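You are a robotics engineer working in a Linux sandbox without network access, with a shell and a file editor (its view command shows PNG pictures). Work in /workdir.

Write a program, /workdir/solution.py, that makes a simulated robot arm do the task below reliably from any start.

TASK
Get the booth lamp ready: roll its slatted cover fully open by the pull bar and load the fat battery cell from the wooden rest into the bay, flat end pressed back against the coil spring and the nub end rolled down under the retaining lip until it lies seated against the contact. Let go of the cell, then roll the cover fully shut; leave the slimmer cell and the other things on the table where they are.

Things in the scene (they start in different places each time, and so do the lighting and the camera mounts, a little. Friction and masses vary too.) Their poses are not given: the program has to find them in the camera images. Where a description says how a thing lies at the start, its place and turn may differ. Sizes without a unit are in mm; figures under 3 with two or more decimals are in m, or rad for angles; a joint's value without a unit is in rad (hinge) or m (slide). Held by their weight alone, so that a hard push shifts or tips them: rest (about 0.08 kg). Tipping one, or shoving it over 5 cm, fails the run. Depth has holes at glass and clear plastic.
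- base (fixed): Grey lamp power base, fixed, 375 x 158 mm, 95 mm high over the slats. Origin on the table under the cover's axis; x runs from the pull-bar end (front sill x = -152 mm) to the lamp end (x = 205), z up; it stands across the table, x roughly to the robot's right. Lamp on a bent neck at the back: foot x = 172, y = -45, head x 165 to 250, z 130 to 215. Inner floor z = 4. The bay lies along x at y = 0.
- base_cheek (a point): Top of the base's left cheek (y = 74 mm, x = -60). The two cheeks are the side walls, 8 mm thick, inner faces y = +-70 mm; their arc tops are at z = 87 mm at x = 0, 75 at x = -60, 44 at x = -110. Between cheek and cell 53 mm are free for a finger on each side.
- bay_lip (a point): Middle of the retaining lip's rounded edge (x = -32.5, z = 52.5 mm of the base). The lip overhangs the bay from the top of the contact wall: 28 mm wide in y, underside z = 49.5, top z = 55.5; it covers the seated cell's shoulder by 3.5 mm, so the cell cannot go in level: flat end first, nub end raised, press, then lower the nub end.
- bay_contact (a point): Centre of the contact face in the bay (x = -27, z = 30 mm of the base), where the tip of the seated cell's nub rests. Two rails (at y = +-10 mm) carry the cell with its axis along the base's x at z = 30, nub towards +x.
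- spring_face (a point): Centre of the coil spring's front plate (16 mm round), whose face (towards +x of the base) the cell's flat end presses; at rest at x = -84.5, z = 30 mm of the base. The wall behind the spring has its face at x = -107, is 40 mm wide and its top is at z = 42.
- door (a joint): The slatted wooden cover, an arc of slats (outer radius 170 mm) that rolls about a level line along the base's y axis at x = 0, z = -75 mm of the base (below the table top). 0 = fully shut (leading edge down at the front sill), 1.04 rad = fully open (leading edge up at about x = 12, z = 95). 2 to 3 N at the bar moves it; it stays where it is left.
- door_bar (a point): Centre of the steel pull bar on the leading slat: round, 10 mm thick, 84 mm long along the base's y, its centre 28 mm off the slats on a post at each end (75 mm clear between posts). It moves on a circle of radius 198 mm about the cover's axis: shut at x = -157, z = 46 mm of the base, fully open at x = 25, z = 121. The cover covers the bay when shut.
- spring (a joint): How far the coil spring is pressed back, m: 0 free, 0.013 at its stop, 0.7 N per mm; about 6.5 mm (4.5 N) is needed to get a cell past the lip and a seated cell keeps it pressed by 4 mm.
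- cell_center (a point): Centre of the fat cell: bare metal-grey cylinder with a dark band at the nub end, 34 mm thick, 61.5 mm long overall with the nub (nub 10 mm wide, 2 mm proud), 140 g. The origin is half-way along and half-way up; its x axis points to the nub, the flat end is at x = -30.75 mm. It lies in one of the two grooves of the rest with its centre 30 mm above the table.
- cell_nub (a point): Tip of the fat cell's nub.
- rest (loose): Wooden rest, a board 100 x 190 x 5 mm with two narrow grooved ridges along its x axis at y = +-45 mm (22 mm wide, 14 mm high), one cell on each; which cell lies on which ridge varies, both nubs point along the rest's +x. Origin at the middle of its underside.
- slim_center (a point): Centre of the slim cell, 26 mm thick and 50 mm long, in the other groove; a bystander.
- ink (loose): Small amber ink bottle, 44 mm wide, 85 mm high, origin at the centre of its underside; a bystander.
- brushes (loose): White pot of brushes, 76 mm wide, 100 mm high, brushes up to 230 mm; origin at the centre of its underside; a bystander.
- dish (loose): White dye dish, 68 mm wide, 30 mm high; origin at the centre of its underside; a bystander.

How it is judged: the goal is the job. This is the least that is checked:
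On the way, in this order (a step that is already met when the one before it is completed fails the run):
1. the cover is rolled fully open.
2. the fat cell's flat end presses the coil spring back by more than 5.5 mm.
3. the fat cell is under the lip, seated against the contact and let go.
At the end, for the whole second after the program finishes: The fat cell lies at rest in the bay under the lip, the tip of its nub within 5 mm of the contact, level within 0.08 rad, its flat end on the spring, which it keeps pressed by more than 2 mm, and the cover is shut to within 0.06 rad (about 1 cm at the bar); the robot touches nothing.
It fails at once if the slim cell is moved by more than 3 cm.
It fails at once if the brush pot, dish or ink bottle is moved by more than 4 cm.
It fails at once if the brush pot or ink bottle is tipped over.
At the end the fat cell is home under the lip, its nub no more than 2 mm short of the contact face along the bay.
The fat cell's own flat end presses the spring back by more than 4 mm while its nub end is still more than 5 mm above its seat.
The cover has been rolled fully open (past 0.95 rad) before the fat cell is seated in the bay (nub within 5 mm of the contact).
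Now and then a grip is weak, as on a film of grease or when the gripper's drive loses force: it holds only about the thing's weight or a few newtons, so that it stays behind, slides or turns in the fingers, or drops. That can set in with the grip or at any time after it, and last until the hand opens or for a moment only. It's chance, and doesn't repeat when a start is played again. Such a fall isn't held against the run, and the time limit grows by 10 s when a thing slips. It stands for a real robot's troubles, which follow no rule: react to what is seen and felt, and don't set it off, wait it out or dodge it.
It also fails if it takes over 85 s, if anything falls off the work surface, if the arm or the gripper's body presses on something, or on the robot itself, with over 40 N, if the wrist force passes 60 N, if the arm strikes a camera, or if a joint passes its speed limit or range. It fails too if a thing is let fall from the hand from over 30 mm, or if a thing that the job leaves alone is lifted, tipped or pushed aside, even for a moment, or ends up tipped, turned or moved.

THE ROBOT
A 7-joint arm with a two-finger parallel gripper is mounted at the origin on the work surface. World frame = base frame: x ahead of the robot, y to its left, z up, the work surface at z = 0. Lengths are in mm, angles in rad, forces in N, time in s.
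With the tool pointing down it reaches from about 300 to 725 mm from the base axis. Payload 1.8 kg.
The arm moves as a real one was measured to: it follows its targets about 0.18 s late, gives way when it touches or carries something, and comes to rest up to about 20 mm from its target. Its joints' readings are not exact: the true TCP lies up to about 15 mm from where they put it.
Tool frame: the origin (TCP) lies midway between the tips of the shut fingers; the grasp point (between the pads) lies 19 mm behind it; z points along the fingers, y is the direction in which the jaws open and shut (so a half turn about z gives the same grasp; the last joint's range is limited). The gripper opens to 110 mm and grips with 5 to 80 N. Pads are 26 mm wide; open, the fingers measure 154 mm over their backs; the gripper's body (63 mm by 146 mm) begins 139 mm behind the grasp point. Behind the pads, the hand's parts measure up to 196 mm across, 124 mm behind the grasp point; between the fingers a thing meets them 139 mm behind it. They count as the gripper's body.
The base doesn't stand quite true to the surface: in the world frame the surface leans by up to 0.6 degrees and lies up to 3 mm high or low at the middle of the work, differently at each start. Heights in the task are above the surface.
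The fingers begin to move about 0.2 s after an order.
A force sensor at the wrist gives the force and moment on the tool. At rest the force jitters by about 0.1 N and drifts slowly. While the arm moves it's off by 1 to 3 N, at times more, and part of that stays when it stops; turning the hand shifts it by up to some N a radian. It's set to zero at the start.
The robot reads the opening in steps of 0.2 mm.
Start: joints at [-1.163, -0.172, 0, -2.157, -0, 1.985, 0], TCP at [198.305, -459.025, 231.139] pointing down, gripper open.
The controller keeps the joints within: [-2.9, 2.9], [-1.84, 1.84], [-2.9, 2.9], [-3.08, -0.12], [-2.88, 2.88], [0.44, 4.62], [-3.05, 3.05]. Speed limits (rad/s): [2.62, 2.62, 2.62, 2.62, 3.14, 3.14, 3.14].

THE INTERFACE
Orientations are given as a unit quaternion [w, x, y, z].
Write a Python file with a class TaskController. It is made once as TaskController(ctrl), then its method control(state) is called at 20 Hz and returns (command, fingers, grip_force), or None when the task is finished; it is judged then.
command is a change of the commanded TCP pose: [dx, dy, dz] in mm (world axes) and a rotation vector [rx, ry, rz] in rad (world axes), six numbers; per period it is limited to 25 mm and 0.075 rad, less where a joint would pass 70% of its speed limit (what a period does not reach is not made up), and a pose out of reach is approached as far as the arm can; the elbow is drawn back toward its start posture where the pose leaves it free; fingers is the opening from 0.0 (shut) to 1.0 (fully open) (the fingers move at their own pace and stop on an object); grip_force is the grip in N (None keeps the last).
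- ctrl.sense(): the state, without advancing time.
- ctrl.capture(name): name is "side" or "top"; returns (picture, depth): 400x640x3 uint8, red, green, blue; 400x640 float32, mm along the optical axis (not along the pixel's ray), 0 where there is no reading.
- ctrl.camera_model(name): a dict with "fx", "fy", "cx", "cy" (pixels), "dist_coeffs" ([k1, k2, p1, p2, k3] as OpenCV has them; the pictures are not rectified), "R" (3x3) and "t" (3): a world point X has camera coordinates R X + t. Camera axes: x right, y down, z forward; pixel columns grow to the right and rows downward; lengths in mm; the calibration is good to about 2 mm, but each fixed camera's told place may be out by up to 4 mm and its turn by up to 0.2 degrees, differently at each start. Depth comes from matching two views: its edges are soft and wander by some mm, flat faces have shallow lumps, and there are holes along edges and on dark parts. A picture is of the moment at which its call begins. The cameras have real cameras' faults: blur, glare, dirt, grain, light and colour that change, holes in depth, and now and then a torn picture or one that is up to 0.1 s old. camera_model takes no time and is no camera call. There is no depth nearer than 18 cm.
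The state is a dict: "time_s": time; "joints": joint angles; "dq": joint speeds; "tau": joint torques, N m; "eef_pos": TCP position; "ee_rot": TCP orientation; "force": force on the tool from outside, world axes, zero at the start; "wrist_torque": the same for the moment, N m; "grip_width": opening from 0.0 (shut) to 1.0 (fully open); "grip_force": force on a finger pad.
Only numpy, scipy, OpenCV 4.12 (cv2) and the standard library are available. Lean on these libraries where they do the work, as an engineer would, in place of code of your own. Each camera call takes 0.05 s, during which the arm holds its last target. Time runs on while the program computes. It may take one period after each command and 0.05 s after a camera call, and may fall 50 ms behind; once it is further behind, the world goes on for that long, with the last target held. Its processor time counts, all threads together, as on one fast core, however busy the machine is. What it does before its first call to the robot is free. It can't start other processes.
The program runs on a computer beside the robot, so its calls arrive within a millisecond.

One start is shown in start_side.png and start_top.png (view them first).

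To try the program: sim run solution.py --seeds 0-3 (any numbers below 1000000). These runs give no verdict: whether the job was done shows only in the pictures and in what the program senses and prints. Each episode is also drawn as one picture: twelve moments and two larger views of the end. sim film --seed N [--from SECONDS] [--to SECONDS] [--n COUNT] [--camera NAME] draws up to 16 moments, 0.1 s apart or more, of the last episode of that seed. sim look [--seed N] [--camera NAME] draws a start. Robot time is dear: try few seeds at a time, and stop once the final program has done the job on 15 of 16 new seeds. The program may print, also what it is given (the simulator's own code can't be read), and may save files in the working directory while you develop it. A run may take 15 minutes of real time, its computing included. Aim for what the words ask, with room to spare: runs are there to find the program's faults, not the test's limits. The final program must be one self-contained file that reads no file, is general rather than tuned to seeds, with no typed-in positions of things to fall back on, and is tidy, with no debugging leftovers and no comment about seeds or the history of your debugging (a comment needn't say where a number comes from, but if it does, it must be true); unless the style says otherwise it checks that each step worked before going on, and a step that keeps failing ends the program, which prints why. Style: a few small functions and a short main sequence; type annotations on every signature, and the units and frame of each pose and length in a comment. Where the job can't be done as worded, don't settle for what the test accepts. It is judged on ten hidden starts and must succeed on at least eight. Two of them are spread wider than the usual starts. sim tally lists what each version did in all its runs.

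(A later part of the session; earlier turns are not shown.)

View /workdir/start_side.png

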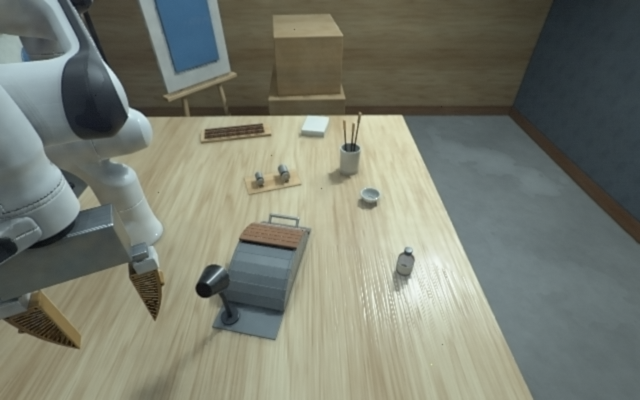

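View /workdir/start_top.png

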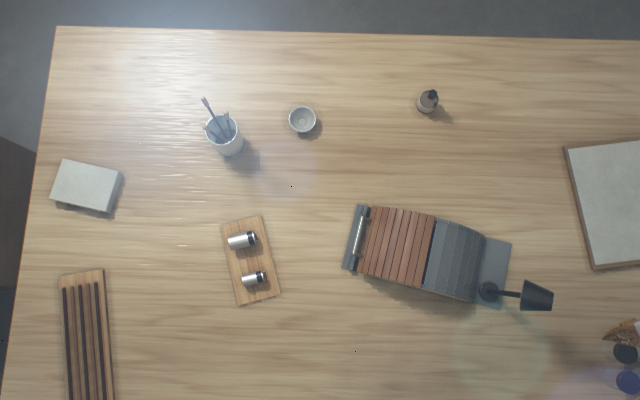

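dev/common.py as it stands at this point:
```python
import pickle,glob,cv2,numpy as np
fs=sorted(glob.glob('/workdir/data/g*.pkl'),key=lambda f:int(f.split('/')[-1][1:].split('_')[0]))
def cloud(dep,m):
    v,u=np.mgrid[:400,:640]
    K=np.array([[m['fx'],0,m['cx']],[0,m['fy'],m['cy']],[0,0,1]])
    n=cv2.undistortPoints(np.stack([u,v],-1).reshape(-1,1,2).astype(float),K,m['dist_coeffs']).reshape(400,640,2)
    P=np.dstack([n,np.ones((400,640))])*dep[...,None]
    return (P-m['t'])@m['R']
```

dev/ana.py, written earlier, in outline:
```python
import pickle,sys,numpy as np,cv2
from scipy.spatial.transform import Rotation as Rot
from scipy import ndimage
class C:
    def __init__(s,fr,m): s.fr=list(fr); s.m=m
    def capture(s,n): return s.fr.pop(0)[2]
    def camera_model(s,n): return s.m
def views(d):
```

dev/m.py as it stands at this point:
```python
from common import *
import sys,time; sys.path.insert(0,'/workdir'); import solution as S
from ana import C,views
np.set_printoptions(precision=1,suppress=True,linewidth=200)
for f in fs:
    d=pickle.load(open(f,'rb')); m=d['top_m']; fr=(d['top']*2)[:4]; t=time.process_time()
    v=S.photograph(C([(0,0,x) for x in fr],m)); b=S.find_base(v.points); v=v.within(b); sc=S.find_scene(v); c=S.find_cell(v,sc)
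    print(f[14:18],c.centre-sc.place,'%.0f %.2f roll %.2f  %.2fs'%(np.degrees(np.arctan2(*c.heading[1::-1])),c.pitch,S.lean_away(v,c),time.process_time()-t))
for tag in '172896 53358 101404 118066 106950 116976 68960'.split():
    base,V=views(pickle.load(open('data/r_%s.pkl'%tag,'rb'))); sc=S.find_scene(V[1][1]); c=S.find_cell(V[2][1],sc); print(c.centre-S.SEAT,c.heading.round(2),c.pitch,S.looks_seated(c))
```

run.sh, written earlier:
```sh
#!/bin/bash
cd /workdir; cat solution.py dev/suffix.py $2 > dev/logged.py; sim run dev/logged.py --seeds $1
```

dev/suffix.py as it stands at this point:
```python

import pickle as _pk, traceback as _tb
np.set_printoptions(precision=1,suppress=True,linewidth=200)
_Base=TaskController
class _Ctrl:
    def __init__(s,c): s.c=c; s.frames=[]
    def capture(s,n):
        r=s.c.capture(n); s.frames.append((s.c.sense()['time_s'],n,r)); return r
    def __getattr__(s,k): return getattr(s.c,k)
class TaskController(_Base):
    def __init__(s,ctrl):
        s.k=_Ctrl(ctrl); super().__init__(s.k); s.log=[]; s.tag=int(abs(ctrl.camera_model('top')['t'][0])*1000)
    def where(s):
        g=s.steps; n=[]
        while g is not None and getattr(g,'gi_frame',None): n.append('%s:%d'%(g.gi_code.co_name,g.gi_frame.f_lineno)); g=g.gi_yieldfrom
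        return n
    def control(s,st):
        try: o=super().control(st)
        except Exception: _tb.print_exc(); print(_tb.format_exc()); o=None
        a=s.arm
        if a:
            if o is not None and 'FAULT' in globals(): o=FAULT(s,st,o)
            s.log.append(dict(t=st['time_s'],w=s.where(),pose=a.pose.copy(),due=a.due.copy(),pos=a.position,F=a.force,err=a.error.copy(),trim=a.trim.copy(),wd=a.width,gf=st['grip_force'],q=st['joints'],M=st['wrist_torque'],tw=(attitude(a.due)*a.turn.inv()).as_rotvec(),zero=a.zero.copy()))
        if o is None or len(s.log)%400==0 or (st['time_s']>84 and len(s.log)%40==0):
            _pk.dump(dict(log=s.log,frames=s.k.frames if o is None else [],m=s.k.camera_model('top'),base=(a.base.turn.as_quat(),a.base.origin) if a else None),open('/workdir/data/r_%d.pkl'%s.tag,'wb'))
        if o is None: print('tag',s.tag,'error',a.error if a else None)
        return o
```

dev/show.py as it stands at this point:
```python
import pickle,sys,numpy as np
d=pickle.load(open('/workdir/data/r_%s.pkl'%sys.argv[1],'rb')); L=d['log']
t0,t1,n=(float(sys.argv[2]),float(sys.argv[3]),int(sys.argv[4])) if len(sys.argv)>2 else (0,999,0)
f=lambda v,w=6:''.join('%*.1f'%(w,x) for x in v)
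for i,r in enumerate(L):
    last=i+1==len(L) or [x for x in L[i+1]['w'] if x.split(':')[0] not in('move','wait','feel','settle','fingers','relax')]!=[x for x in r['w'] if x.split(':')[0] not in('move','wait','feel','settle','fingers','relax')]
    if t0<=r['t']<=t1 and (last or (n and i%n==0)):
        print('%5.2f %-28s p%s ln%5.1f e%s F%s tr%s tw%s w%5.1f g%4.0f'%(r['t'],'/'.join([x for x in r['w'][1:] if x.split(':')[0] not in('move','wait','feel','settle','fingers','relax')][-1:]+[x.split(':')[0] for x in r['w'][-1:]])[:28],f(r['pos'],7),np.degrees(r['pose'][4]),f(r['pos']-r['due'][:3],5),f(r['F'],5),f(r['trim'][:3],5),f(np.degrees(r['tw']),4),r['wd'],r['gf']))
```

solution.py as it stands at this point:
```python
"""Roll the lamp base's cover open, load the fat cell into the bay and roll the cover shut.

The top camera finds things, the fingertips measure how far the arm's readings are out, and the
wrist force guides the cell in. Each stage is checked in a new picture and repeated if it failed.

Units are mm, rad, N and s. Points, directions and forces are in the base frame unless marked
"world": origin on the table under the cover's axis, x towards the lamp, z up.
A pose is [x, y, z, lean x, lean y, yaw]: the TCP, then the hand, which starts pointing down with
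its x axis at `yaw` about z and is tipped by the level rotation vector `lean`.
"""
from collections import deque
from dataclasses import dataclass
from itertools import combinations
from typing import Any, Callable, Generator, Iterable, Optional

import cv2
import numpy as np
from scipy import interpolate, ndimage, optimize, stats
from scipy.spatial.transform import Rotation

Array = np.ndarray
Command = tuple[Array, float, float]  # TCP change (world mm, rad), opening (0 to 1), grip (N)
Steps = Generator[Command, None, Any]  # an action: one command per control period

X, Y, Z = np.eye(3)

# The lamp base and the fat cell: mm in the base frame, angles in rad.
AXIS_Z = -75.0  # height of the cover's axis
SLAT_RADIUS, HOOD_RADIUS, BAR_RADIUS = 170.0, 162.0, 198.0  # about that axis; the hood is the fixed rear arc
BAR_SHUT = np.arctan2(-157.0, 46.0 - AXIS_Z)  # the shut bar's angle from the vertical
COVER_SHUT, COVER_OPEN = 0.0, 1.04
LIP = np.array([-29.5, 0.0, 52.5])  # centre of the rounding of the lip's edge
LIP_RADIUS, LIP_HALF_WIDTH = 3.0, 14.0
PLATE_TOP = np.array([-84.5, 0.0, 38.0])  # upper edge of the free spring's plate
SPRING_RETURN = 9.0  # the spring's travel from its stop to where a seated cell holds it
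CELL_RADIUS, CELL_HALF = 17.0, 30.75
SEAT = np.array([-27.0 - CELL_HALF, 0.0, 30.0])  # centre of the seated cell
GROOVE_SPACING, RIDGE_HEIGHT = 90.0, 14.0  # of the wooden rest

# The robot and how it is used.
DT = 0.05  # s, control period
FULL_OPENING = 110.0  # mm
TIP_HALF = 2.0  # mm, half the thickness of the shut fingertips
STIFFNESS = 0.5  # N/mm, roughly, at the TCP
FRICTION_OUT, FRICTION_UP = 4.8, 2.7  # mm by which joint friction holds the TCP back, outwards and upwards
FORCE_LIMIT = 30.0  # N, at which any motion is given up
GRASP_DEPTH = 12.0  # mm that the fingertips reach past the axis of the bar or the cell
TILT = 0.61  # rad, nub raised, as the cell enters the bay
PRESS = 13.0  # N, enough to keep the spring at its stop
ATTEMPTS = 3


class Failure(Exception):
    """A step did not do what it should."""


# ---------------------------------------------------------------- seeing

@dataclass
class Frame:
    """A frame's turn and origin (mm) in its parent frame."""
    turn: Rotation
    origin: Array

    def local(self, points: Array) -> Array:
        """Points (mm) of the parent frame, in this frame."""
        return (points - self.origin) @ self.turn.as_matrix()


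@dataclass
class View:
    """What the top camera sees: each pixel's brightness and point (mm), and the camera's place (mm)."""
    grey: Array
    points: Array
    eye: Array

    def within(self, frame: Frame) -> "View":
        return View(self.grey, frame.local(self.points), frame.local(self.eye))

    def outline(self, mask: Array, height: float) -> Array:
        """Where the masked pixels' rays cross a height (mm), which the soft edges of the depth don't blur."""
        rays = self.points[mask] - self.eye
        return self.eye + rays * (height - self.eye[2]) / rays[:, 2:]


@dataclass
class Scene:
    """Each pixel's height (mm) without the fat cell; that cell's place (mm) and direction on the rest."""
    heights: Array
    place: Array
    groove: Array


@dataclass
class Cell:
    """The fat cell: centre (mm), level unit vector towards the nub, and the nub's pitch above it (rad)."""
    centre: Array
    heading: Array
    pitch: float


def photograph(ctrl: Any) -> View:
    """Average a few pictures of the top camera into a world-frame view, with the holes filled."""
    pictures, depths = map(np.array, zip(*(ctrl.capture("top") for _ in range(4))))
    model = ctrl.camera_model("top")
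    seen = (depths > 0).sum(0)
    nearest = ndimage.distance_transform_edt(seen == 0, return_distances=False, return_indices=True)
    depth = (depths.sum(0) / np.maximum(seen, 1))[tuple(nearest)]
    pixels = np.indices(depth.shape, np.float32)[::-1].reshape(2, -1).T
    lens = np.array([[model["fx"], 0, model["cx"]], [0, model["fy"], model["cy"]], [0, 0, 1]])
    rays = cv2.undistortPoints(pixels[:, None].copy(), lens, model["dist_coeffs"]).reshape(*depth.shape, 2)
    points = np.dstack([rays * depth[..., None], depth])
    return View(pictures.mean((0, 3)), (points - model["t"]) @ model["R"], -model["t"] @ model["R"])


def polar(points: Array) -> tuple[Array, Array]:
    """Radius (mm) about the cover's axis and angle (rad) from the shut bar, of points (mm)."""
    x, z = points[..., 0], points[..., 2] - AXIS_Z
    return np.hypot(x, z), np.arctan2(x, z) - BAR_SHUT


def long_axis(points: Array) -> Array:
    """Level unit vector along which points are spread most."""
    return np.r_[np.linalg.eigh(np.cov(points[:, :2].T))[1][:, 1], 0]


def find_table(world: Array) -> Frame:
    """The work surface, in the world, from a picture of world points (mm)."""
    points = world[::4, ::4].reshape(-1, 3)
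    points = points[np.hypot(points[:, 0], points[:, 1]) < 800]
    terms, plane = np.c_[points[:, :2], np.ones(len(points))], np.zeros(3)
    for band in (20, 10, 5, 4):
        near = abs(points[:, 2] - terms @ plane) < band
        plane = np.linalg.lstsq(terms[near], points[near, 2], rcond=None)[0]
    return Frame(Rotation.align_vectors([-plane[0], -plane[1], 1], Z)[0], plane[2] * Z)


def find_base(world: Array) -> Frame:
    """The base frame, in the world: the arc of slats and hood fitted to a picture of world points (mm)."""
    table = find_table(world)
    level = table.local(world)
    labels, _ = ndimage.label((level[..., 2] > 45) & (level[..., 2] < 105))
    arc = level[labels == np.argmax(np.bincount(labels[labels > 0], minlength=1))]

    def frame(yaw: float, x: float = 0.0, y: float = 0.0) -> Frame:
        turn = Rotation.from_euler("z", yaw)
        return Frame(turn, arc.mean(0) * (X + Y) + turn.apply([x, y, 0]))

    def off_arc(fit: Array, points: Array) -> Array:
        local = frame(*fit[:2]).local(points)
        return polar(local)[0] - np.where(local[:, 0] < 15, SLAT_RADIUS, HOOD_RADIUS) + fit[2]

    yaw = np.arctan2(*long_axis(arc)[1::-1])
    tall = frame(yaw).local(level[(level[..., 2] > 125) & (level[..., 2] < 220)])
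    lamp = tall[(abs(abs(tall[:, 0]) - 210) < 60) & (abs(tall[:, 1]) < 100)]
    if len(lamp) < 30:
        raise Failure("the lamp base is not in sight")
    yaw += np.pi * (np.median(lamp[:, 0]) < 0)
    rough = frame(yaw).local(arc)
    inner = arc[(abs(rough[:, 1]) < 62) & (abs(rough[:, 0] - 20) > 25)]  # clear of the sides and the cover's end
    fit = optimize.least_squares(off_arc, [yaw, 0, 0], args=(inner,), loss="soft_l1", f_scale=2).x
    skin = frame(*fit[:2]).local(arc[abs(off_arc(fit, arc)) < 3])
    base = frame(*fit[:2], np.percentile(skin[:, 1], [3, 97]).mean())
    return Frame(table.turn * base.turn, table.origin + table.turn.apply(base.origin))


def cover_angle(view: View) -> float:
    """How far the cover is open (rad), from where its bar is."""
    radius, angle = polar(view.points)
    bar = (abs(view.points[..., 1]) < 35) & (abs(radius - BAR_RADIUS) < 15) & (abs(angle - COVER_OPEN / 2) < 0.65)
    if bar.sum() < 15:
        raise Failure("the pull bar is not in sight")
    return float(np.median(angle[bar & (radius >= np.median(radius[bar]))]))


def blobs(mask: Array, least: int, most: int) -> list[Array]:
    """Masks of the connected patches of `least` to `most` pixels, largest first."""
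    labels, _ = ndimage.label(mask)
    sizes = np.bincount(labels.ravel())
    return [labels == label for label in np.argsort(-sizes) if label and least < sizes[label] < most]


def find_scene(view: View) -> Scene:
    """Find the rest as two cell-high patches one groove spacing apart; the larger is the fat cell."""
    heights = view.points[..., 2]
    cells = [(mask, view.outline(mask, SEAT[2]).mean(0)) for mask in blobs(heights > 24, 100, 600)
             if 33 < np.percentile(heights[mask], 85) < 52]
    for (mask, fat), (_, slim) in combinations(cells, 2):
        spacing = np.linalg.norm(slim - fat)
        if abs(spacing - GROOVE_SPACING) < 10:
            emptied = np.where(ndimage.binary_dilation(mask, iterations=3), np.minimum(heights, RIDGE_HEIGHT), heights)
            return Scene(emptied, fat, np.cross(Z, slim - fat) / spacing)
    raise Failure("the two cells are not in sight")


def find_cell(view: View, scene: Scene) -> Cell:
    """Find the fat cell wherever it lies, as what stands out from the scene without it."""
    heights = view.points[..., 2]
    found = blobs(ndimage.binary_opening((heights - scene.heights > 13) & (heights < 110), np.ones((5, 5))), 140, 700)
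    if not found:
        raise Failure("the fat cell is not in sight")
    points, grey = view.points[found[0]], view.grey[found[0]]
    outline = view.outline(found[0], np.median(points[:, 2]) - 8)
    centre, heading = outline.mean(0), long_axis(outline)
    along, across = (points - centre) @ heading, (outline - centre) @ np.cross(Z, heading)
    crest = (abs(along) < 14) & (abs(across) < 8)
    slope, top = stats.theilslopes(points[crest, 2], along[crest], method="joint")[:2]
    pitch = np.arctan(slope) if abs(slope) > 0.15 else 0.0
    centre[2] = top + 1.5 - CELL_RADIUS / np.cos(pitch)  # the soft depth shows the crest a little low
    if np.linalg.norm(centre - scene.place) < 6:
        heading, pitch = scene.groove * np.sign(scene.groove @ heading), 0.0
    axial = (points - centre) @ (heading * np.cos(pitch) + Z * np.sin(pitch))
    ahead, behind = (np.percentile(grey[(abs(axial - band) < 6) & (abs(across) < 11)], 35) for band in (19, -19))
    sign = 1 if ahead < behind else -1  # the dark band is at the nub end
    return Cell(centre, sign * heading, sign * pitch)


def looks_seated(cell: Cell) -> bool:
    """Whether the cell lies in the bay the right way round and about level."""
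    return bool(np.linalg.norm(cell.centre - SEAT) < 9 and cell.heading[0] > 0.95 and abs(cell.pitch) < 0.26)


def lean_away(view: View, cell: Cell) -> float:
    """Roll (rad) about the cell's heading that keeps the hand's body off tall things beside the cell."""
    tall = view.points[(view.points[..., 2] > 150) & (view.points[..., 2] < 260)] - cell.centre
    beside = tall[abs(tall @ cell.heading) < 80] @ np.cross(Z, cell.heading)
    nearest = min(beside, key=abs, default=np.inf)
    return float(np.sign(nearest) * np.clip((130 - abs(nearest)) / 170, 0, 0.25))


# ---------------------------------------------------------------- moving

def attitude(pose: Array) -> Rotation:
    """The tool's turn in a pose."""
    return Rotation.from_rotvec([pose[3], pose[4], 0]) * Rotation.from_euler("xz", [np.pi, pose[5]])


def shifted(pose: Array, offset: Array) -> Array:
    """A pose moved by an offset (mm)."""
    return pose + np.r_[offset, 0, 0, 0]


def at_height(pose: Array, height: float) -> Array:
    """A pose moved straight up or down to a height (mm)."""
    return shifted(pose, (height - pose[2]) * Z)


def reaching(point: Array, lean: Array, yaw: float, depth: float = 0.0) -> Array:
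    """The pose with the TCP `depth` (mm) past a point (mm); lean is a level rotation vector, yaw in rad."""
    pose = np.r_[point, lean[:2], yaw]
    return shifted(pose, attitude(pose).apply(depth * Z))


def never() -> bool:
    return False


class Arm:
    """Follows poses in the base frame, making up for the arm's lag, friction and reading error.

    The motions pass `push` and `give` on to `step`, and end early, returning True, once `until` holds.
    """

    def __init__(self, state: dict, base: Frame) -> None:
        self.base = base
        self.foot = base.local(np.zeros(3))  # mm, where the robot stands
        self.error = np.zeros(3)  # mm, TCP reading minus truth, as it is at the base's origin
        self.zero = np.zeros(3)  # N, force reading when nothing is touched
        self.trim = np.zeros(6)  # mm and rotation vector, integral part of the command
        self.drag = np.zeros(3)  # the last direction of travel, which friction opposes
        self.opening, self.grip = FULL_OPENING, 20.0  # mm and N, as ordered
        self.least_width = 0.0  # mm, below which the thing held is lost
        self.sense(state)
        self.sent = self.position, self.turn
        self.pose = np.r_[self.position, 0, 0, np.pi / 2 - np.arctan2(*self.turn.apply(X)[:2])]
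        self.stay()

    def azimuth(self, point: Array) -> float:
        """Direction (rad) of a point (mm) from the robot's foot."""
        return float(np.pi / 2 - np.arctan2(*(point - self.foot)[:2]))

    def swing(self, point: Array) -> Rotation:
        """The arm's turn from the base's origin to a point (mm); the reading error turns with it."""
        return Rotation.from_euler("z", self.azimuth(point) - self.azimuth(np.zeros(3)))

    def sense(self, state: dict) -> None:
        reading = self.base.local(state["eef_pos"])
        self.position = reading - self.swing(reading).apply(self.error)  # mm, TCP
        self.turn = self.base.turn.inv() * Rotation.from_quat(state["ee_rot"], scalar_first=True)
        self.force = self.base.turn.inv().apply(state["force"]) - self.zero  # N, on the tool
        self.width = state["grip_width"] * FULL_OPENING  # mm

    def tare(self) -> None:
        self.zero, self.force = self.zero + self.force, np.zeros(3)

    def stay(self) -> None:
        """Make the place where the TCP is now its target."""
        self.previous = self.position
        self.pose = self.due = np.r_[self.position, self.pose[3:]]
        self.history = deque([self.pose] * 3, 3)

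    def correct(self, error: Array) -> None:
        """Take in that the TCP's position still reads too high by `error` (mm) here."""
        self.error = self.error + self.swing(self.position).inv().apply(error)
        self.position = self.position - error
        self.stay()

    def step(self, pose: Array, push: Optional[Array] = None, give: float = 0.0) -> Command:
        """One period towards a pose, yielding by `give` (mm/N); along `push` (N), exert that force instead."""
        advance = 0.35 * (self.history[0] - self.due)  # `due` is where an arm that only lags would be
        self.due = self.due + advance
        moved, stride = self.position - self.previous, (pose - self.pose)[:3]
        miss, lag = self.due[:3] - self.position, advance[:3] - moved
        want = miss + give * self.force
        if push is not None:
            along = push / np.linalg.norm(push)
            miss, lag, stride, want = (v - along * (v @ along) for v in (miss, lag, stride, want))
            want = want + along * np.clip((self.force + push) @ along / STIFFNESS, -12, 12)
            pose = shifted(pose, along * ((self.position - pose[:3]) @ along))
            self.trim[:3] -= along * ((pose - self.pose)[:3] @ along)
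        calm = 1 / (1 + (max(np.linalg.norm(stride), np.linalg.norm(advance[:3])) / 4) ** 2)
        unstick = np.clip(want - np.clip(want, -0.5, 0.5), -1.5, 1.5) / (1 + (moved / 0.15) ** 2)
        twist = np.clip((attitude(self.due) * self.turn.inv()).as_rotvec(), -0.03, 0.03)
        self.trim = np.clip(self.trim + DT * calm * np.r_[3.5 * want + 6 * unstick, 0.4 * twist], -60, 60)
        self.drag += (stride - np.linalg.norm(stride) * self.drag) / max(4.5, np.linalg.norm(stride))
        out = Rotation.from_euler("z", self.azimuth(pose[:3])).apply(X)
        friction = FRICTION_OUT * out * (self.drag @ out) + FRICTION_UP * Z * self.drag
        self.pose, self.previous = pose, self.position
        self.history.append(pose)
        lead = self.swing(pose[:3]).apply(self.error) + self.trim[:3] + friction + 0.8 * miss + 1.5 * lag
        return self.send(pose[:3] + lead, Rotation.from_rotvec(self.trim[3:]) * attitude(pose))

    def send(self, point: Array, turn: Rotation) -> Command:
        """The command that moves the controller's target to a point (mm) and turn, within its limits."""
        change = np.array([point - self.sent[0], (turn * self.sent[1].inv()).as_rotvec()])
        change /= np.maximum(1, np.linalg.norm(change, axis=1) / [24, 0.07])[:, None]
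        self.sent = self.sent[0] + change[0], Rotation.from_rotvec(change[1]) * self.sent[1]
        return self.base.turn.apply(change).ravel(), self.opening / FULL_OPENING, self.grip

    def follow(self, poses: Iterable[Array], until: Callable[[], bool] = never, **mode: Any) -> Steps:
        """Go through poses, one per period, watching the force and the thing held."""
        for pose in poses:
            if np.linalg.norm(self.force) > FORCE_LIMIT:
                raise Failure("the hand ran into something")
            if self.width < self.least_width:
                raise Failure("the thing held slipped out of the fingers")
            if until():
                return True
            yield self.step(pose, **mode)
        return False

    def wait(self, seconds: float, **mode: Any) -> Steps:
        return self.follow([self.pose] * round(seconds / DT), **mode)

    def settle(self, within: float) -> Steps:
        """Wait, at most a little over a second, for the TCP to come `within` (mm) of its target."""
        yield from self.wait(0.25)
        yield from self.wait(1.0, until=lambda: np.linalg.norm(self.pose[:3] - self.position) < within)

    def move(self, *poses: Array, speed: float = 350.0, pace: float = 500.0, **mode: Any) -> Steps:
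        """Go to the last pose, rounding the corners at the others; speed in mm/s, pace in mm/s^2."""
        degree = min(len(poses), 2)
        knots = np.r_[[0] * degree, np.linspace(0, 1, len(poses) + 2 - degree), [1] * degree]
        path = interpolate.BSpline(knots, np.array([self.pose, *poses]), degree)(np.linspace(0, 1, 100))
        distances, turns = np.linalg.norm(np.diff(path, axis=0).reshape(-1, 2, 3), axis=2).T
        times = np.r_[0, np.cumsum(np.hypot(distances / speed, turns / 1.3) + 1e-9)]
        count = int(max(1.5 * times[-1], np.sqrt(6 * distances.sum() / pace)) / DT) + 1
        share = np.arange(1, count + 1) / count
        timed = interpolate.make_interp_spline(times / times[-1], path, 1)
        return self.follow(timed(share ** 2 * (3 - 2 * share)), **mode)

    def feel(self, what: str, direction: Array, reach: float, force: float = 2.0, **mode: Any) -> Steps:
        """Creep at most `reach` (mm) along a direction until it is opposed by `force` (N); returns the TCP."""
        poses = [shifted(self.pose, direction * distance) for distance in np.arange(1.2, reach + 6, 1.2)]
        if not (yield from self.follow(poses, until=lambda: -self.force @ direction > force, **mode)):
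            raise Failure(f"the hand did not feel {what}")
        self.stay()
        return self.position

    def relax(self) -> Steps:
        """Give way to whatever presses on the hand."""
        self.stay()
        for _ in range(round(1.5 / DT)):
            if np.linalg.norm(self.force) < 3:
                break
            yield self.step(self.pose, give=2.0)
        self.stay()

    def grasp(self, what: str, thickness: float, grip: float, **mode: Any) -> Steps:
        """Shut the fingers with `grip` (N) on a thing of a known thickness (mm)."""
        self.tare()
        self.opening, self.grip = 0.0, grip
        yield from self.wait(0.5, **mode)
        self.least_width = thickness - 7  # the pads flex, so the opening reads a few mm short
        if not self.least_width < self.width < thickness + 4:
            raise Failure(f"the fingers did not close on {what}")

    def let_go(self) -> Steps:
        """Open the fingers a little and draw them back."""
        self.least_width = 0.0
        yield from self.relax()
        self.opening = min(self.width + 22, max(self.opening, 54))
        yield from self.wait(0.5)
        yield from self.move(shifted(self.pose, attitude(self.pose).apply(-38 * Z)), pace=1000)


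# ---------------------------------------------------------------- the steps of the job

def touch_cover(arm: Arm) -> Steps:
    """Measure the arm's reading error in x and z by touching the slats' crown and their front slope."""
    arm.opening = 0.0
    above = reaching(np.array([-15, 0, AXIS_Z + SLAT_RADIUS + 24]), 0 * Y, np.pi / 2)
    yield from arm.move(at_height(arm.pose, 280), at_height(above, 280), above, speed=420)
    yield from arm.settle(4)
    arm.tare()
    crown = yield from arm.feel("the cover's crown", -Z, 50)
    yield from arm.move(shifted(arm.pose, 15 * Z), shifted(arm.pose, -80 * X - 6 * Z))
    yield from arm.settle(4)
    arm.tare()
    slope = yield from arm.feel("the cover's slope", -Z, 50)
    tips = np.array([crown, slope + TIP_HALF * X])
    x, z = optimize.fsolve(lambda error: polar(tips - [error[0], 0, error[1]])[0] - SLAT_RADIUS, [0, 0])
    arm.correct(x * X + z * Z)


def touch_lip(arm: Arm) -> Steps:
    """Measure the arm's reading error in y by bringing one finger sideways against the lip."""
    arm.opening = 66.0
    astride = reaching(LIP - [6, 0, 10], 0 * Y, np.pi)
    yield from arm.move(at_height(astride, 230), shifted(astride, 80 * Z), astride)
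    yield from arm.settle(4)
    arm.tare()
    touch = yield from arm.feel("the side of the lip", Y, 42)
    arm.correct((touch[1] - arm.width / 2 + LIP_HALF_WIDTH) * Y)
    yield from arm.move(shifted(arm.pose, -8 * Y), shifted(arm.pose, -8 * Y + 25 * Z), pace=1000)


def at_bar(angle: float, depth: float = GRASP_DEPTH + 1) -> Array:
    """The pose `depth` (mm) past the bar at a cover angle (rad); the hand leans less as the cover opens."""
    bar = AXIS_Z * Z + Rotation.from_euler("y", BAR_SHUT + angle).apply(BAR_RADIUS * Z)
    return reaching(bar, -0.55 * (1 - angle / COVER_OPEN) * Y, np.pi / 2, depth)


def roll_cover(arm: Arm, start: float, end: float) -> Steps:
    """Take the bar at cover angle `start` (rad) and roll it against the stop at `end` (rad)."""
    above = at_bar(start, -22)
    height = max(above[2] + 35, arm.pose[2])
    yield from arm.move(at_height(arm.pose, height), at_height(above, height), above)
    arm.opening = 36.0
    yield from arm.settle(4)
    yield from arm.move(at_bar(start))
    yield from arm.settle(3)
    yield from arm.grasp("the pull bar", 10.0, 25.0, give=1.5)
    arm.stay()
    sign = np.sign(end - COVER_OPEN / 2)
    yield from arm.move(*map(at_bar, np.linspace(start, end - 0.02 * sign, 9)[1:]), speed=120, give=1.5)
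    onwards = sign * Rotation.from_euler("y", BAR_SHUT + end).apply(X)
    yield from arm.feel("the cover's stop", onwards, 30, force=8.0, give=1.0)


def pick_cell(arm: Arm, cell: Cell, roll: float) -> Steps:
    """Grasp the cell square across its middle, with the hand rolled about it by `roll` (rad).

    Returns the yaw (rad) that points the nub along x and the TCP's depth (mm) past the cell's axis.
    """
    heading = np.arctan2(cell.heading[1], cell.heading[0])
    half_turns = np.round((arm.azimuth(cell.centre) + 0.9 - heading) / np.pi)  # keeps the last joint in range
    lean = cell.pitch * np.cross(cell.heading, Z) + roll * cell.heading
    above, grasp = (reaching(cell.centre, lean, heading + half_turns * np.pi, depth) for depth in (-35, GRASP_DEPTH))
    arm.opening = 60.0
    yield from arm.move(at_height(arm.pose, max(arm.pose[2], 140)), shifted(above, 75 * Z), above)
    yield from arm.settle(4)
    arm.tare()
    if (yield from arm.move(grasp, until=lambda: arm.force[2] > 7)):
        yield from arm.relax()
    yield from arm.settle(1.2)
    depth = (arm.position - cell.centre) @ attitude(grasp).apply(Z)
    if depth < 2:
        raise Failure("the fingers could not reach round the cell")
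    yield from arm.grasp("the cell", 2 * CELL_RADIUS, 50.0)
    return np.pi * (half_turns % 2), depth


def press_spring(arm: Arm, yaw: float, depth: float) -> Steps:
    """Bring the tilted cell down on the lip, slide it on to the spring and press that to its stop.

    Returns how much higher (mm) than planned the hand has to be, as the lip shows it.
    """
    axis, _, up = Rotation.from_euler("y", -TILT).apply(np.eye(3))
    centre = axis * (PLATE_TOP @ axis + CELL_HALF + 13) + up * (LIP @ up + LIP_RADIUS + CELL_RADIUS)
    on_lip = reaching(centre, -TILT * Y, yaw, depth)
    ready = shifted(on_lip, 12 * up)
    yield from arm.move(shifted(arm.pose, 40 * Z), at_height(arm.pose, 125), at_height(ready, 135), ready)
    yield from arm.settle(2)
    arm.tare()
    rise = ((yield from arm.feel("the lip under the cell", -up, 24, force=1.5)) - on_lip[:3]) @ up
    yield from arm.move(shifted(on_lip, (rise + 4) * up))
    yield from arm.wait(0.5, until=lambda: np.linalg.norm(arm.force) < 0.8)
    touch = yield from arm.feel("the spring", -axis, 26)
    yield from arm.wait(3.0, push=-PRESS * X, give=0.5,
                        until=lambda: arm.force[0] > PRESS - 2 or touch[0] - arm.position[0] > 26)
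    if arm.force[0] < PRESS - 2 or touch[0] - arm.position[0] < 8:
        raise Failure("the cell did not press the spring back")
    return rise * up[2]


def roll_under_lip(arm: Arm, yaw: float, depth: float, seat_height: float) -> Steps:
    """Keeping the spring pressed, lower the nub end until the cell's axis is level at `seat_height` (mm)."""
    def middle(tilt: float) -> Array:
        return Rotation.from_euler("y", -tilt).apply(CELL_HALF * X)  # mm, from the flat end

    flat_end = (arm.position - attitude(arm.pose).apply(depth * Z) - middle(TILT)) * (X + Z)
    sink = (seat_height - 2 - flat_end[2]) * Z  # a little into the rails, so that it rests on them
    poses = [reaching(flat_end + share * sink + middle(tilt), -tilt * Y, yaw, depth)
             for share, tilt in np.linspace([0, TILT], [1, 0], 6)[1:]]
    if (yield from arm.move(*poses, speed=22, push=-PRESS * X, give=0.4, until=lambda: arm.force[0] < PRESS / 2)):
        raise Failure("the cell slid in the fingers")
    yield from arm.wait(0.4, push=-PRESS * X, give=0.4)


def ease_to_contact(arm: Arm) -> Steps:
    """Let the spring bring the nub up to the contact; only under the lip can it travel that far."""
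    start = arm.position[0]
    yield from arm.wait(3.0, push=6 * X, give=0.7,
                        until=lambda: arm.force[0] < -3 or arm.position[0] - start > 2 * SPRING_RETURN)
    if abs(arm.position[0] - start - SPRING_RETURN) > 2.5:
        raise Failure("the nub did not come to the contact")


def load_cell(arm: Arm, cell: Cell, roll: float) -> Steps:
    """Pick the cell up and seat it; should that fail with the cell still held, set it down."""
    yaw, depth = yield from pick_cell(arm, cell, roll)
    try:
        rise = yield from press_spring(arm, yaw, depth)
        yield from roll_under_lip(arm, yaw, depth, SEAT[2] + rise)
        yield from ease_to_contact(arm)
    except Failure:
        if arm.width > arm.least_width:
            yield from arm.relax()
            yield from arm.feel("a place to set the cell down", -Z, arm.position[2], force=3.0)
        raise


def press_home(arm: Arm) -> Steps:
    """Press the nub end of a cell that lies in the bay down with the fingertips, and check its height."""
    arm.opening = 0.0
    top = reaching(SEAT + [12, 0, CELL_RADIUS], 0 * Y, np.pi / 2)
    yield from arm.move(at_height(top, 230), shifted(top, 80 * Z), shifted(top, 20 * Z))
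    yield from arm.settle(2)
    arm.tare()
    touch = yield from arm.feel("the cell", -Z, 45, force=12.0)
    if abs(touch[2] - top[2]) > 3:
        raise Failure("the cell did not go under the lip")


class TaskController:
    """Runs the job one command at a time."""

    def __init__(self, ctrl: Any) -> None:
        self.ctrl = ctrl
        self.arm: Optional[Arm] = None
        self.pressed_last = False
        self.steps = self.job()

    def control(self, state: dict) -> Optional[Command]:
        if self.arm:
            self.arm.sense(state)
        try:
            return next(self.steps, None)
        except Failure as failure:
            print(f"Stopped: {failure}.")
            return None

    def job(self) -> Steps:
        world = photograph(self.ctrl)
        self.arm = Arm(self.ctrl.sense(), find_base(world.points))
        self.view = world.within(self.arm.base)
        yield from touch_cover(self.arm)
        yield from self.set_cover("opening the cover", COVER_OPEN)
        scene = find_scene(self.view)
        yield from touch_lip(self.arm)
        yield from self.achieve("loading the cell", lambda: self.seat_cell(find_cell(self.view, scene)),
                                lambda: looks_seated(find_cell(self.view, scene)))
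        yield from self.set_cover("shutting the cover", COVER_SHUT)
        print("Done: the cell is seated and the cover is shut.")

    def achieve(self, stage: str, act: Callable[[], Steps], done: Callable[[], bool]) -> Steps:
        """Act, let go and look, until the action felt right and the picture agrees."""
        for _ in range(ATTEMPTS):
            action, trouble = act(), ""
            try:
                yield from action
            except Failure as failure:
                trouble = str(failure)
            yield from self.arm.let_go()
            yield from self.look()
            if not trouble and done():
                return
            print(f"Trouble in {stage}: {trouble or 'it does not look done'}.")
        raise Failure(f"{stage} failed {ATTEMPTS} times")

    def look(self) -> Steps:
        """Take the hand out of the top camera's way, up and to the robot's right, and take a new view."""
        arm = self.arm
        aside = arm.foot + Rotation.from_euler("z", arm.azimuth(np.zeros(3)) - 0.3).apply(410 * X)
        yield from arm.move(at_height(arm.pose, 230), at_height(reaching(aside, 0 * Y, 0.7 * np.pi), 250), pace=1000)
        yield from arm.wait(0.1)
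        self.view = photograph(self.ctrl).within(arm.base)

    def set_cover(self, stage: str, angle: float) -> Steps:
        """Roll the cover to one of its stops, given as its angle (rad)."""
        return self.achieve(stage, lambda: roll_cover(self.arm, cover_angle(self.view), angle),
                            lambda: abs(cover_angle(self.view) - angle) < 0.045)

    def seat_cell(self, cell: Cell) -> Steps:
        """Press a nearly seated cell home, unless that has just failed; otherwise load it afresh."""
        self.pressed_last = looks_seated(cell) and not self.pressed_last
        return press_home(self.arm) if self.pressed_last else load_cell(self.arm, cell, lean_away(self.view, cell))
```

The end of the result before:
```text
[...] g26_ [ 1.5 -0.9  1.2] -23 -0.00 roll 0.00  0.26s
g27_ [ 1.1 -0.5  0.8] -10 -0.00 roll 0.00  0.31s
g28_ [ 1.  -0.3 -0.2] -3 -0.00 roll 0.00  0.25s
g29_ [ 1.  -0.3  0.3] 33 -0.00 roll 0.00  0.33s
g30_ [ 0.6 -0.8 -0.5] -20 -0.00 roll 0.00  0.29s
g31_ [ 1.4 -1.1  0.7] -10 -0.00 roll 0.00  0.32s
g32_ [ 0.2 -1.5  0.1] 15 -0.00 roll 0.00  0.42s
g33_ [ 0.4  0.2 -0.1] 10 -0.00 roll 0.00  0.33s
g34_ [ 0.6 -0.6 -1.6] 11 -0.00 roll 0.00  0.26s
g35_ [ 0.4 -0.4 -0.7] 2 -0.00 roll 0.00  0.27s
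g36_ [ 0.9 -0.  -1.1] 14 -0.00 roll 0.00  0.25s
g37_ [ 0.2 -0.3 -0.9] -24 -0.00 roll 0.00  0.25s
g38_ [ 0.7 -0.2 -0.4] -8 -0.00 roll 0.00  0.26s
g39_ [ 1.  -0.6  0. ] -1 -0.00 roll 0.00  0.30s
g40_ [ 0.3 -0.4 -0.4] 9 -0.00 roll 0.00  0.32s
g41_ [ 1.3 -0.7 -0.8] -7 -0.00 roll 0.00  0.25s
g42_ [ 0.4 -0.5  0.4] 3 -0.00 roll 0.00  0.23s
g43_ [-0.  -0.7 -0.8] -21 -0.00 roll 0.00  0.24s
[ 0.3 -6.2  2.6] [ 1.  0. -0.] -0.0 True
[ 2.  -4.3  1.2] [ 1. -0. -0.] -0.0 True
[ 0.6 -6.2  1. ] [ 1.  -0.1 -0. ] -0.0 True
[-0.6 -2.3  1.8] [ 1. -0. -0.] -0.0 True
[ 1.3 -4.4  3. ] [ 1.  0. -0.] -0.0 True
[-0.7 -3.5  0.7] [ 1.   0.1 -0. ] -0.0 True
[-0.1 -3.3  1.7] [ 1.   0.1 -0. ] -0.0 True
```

```bash
cd /workdir; cat > dev/m.py <<'E'
from common import *
import sys,time; sys.path.insert(0,'/workdir'); import solution as S
from ana import C,views
rows=[]
for tag in '172896 53358 101404 118066'.split():
    d=pickle.load(open('data/r_%s.pkl'%tag,'rb')); base,V=views(d); sc=S.find_scene(V[1][1]); m=d['m']; print(V[1][1].eye)
    y,x=np.mgrid[45:-45:-.25,-125:0:.25]; P=np.dstack([x,y,x*0+35]); c=(P@base.turn.as_matrix().T+base.origin)@m['R'].T+m['t']
    sm=lambda a:cv2.remap(a,(c[...,0]/c[...,2]*m['fx']+m['cx']).astype(np.float32),(c[...,1]/c[...,2]*m['fy']+m['cy']).astype(np.float32),cv2.INTER_LINEAR)
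    cm=lambda h:sm(cv2.applyColorMap(np.clip(h*4,0,255).astype(np.uint8),cv2.COLORMAP_TURBO))
    r=np.hstack([sm(cv2.convertScaleAbs(V[2][2][...,::-1],alpha=1.6)),cm(sc.heights),cm(V[2][1].points[...,2]),cm(V[2][1].points[...,2]-sc.heights)]); r[[112,180,248],::3]=255; rows.append(r)
cv2.imwrite('pics/d.png',np.vstack(rows))
E
python3 dev/m.py
```

View /workdir/pics/d.png

```text
[-192.7  -74.2 1152.6]
[-113.  -277.1 1148. ]
[-169.5 -189.1 1181. ]
[-231.9 -287.7 1180.6]
```

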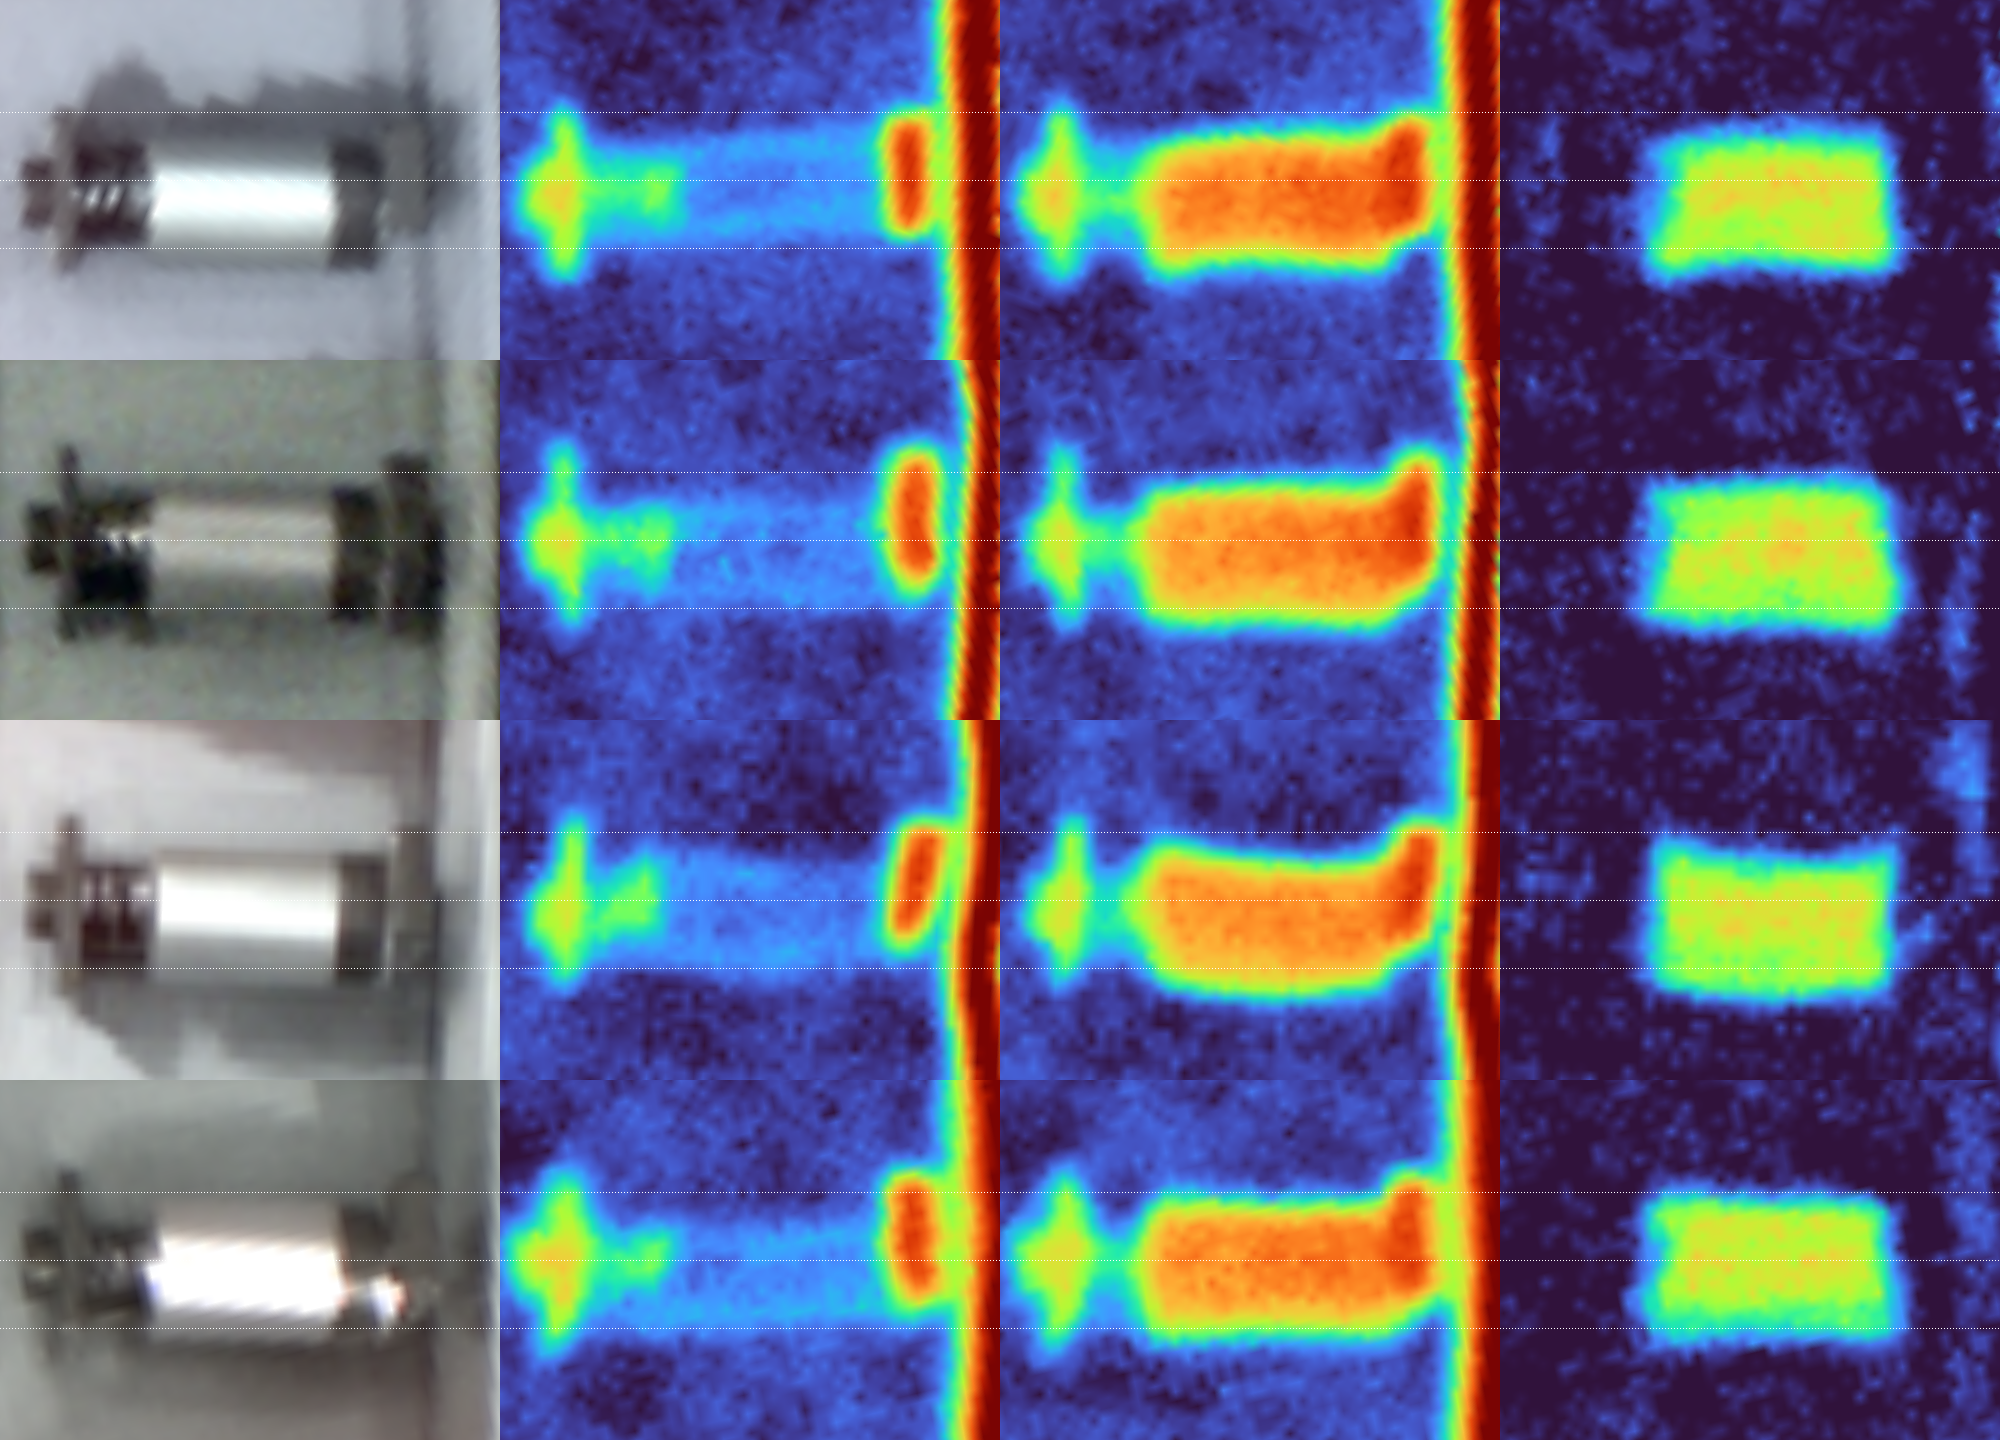

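```bash
cd /workdir; python3 - <<'E'
s=open('solution.py').read()
s=s.replace('''by bringing one finger sideways against the lip."""''','''by bringing each finger in turn sideways against the lip."""''')
s=s.replace('''    touch = yield from arm.feel("the side of the lip", Y, 42)
    arm.correct((touch[1] - arm.width / 2 + LIP_HALF_WIDTH) * Y)
    yield from arm.move(shifted(arm.pose, -8 * Y), shifted(arm.pose, -8 * Y + 25 * Z), pace=1000)
''','''    right = yield from arm.feel("the lip's right side", Y, 42)
    yield from arm.move(shifted(arm.pose, -(arm.width - LIP_WIDTH - 14) * Y))
    left = yield from arm.feel("the lip's left side", -Y, 24)
    arm.correct((right[1] + left[1]) / 2 * Y)
    yield from arm.move(shifted(arm.pose, 10 * Y), shifted(arm.pose, 10 * Y + 25 * Z), pace=1000)
''').replace("LIP_RADIUS, LIP_HALF_WIDTH = 3.0, 14.0","LIP_RADIUS, LIP_WIDTH = 3.0, 28.0")
open('solution.py','w').write(s)
s=open('dev/suffix.py').read()
s=s.replace("n.append('%s:%d'%(g.gi_code.co_name,g.gi_frame.f_lineno))","n.append('%s:%d'%(g.gi_code.co_name,g.gi_frame.f_lineno))")
open('dev/suffix.py','w').write(s)
s=open('dev/show.py').read()
s=s.replace("'fingers','relax'","'follow','grasp','relax'")
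open('dev/show.py','w').write(s)
E
cat > dev/bay.py <<'E'
from common import *
import sys; sys.path.insert(0,'/workdir'); import solution as S
from ana import C,views
np.set_printoptions(precision=1,suppress=True,linewidth=200)
rows=[]
for tag in sys.argv[1:]:
    d=pickle.load(open('data/r_%s.pkl'%tag,'rb')); base,V=views(d); m=d['m']; L=d['log']
    V=[v for v in V if S.cover_angle(v[1])>.9]; sc=S.find_scene(V[0][1]); c=S.find_cell(V[-1][1],sc)
    e=[r for r in L if any('ease' in x for x in r['w'])]
    print(tag,'vis',c.centre-S.SEAT,'err',L[-1]['err'],*(('ease',e[0]['pos'],e[-1]['pos'],e[-1]['F']) if e else ()))
    y,x=np.mgrid[30:-30:-.25,-122:-10:.25]; P=np.dstack([x,y,np.where(x>-32,55,np.where(x<-104,42,30))]); c=(P@base.turn.as_matrix().T+base.origin)@m['R'].T+m['t']
    r=cv2.remap(V[-1][2][...,::-1].copy(),(c[...,0]/c[...,2]*m['fx']+m['cx']).astype(np.float32),(c[...,1]/c[...,2]*m['fy']+m['cy']).astype(np.float32),cv2.INTER_CUBIC)
    r=cv2.convertScaleAbs(r,alpha=130/np.median(r)); r[[52,120,188],::3]=(0,255,0); cv2.putText(r,tag,(5,20),0,.7,(0,0,255),2); rows.append(r)
rows+=[rows[0]*0]*(-len(rows)%4)
cv2.imwrite('pics/d.png',np.vstack([np.hstack(rows[i:i+4]) for i in range(0,len(rows),4)]))
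E
dev/run.sh 25; dev/run.sh 41;  dev/run.sh 1; sim tally | tail -2
```

```text
seed 25: ran (52.22 s, 0.22 s of it while the program computed)
  peaks (forces smoothed over 0.04 s; joint_speed as a share of its limit): {'wrist_N': 17.0, 'joint_speed': 0.39}
  printed:
    Done: the cell is seated and the cover is shut.
    tag 127769 error [10.6  7.6  9.9]
seed 25 drawn, picture: /workdir/pics/film_54_25.png
1 run
seed 41: ran (53.09 s, 0.24 s of it while the program computed)
  peaks (forces smoothed over 0.04 s; joint_speed as a share of its limit): {'wrist_N': 16.72, 'joint_speed': 0.35}
  printed:
    Done: the cell is seated and the cover is shut.
    tag 139079 error [12.8  7.9  5.1]
seed 41 drawn, picture: /workdir/pics/film_55_41.png
1 run
seed 1: ran (49.93 s, 0.23 s of it while the program computed)
  peaks (forces smoothed over 0.04 s; joint_speed as a share of its limit): {'wrist_N': 20.55, 'joint_speed': 0.48}
  printed:
    Done: the cell is seated and the cover is shut.
    tag 172896 error [12.7  2.6  4.5]
seed 1 drawn, picture: /workdir/pics/film_56_1.png
1 run
version 7, dev/logged.py: 3 runs, on seeds 1,25,41; peak wrist force 21 N, highest fall 0 mm, largest shift of a thing to be left alone 1 mm
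The program as it stands hasn't run.
```

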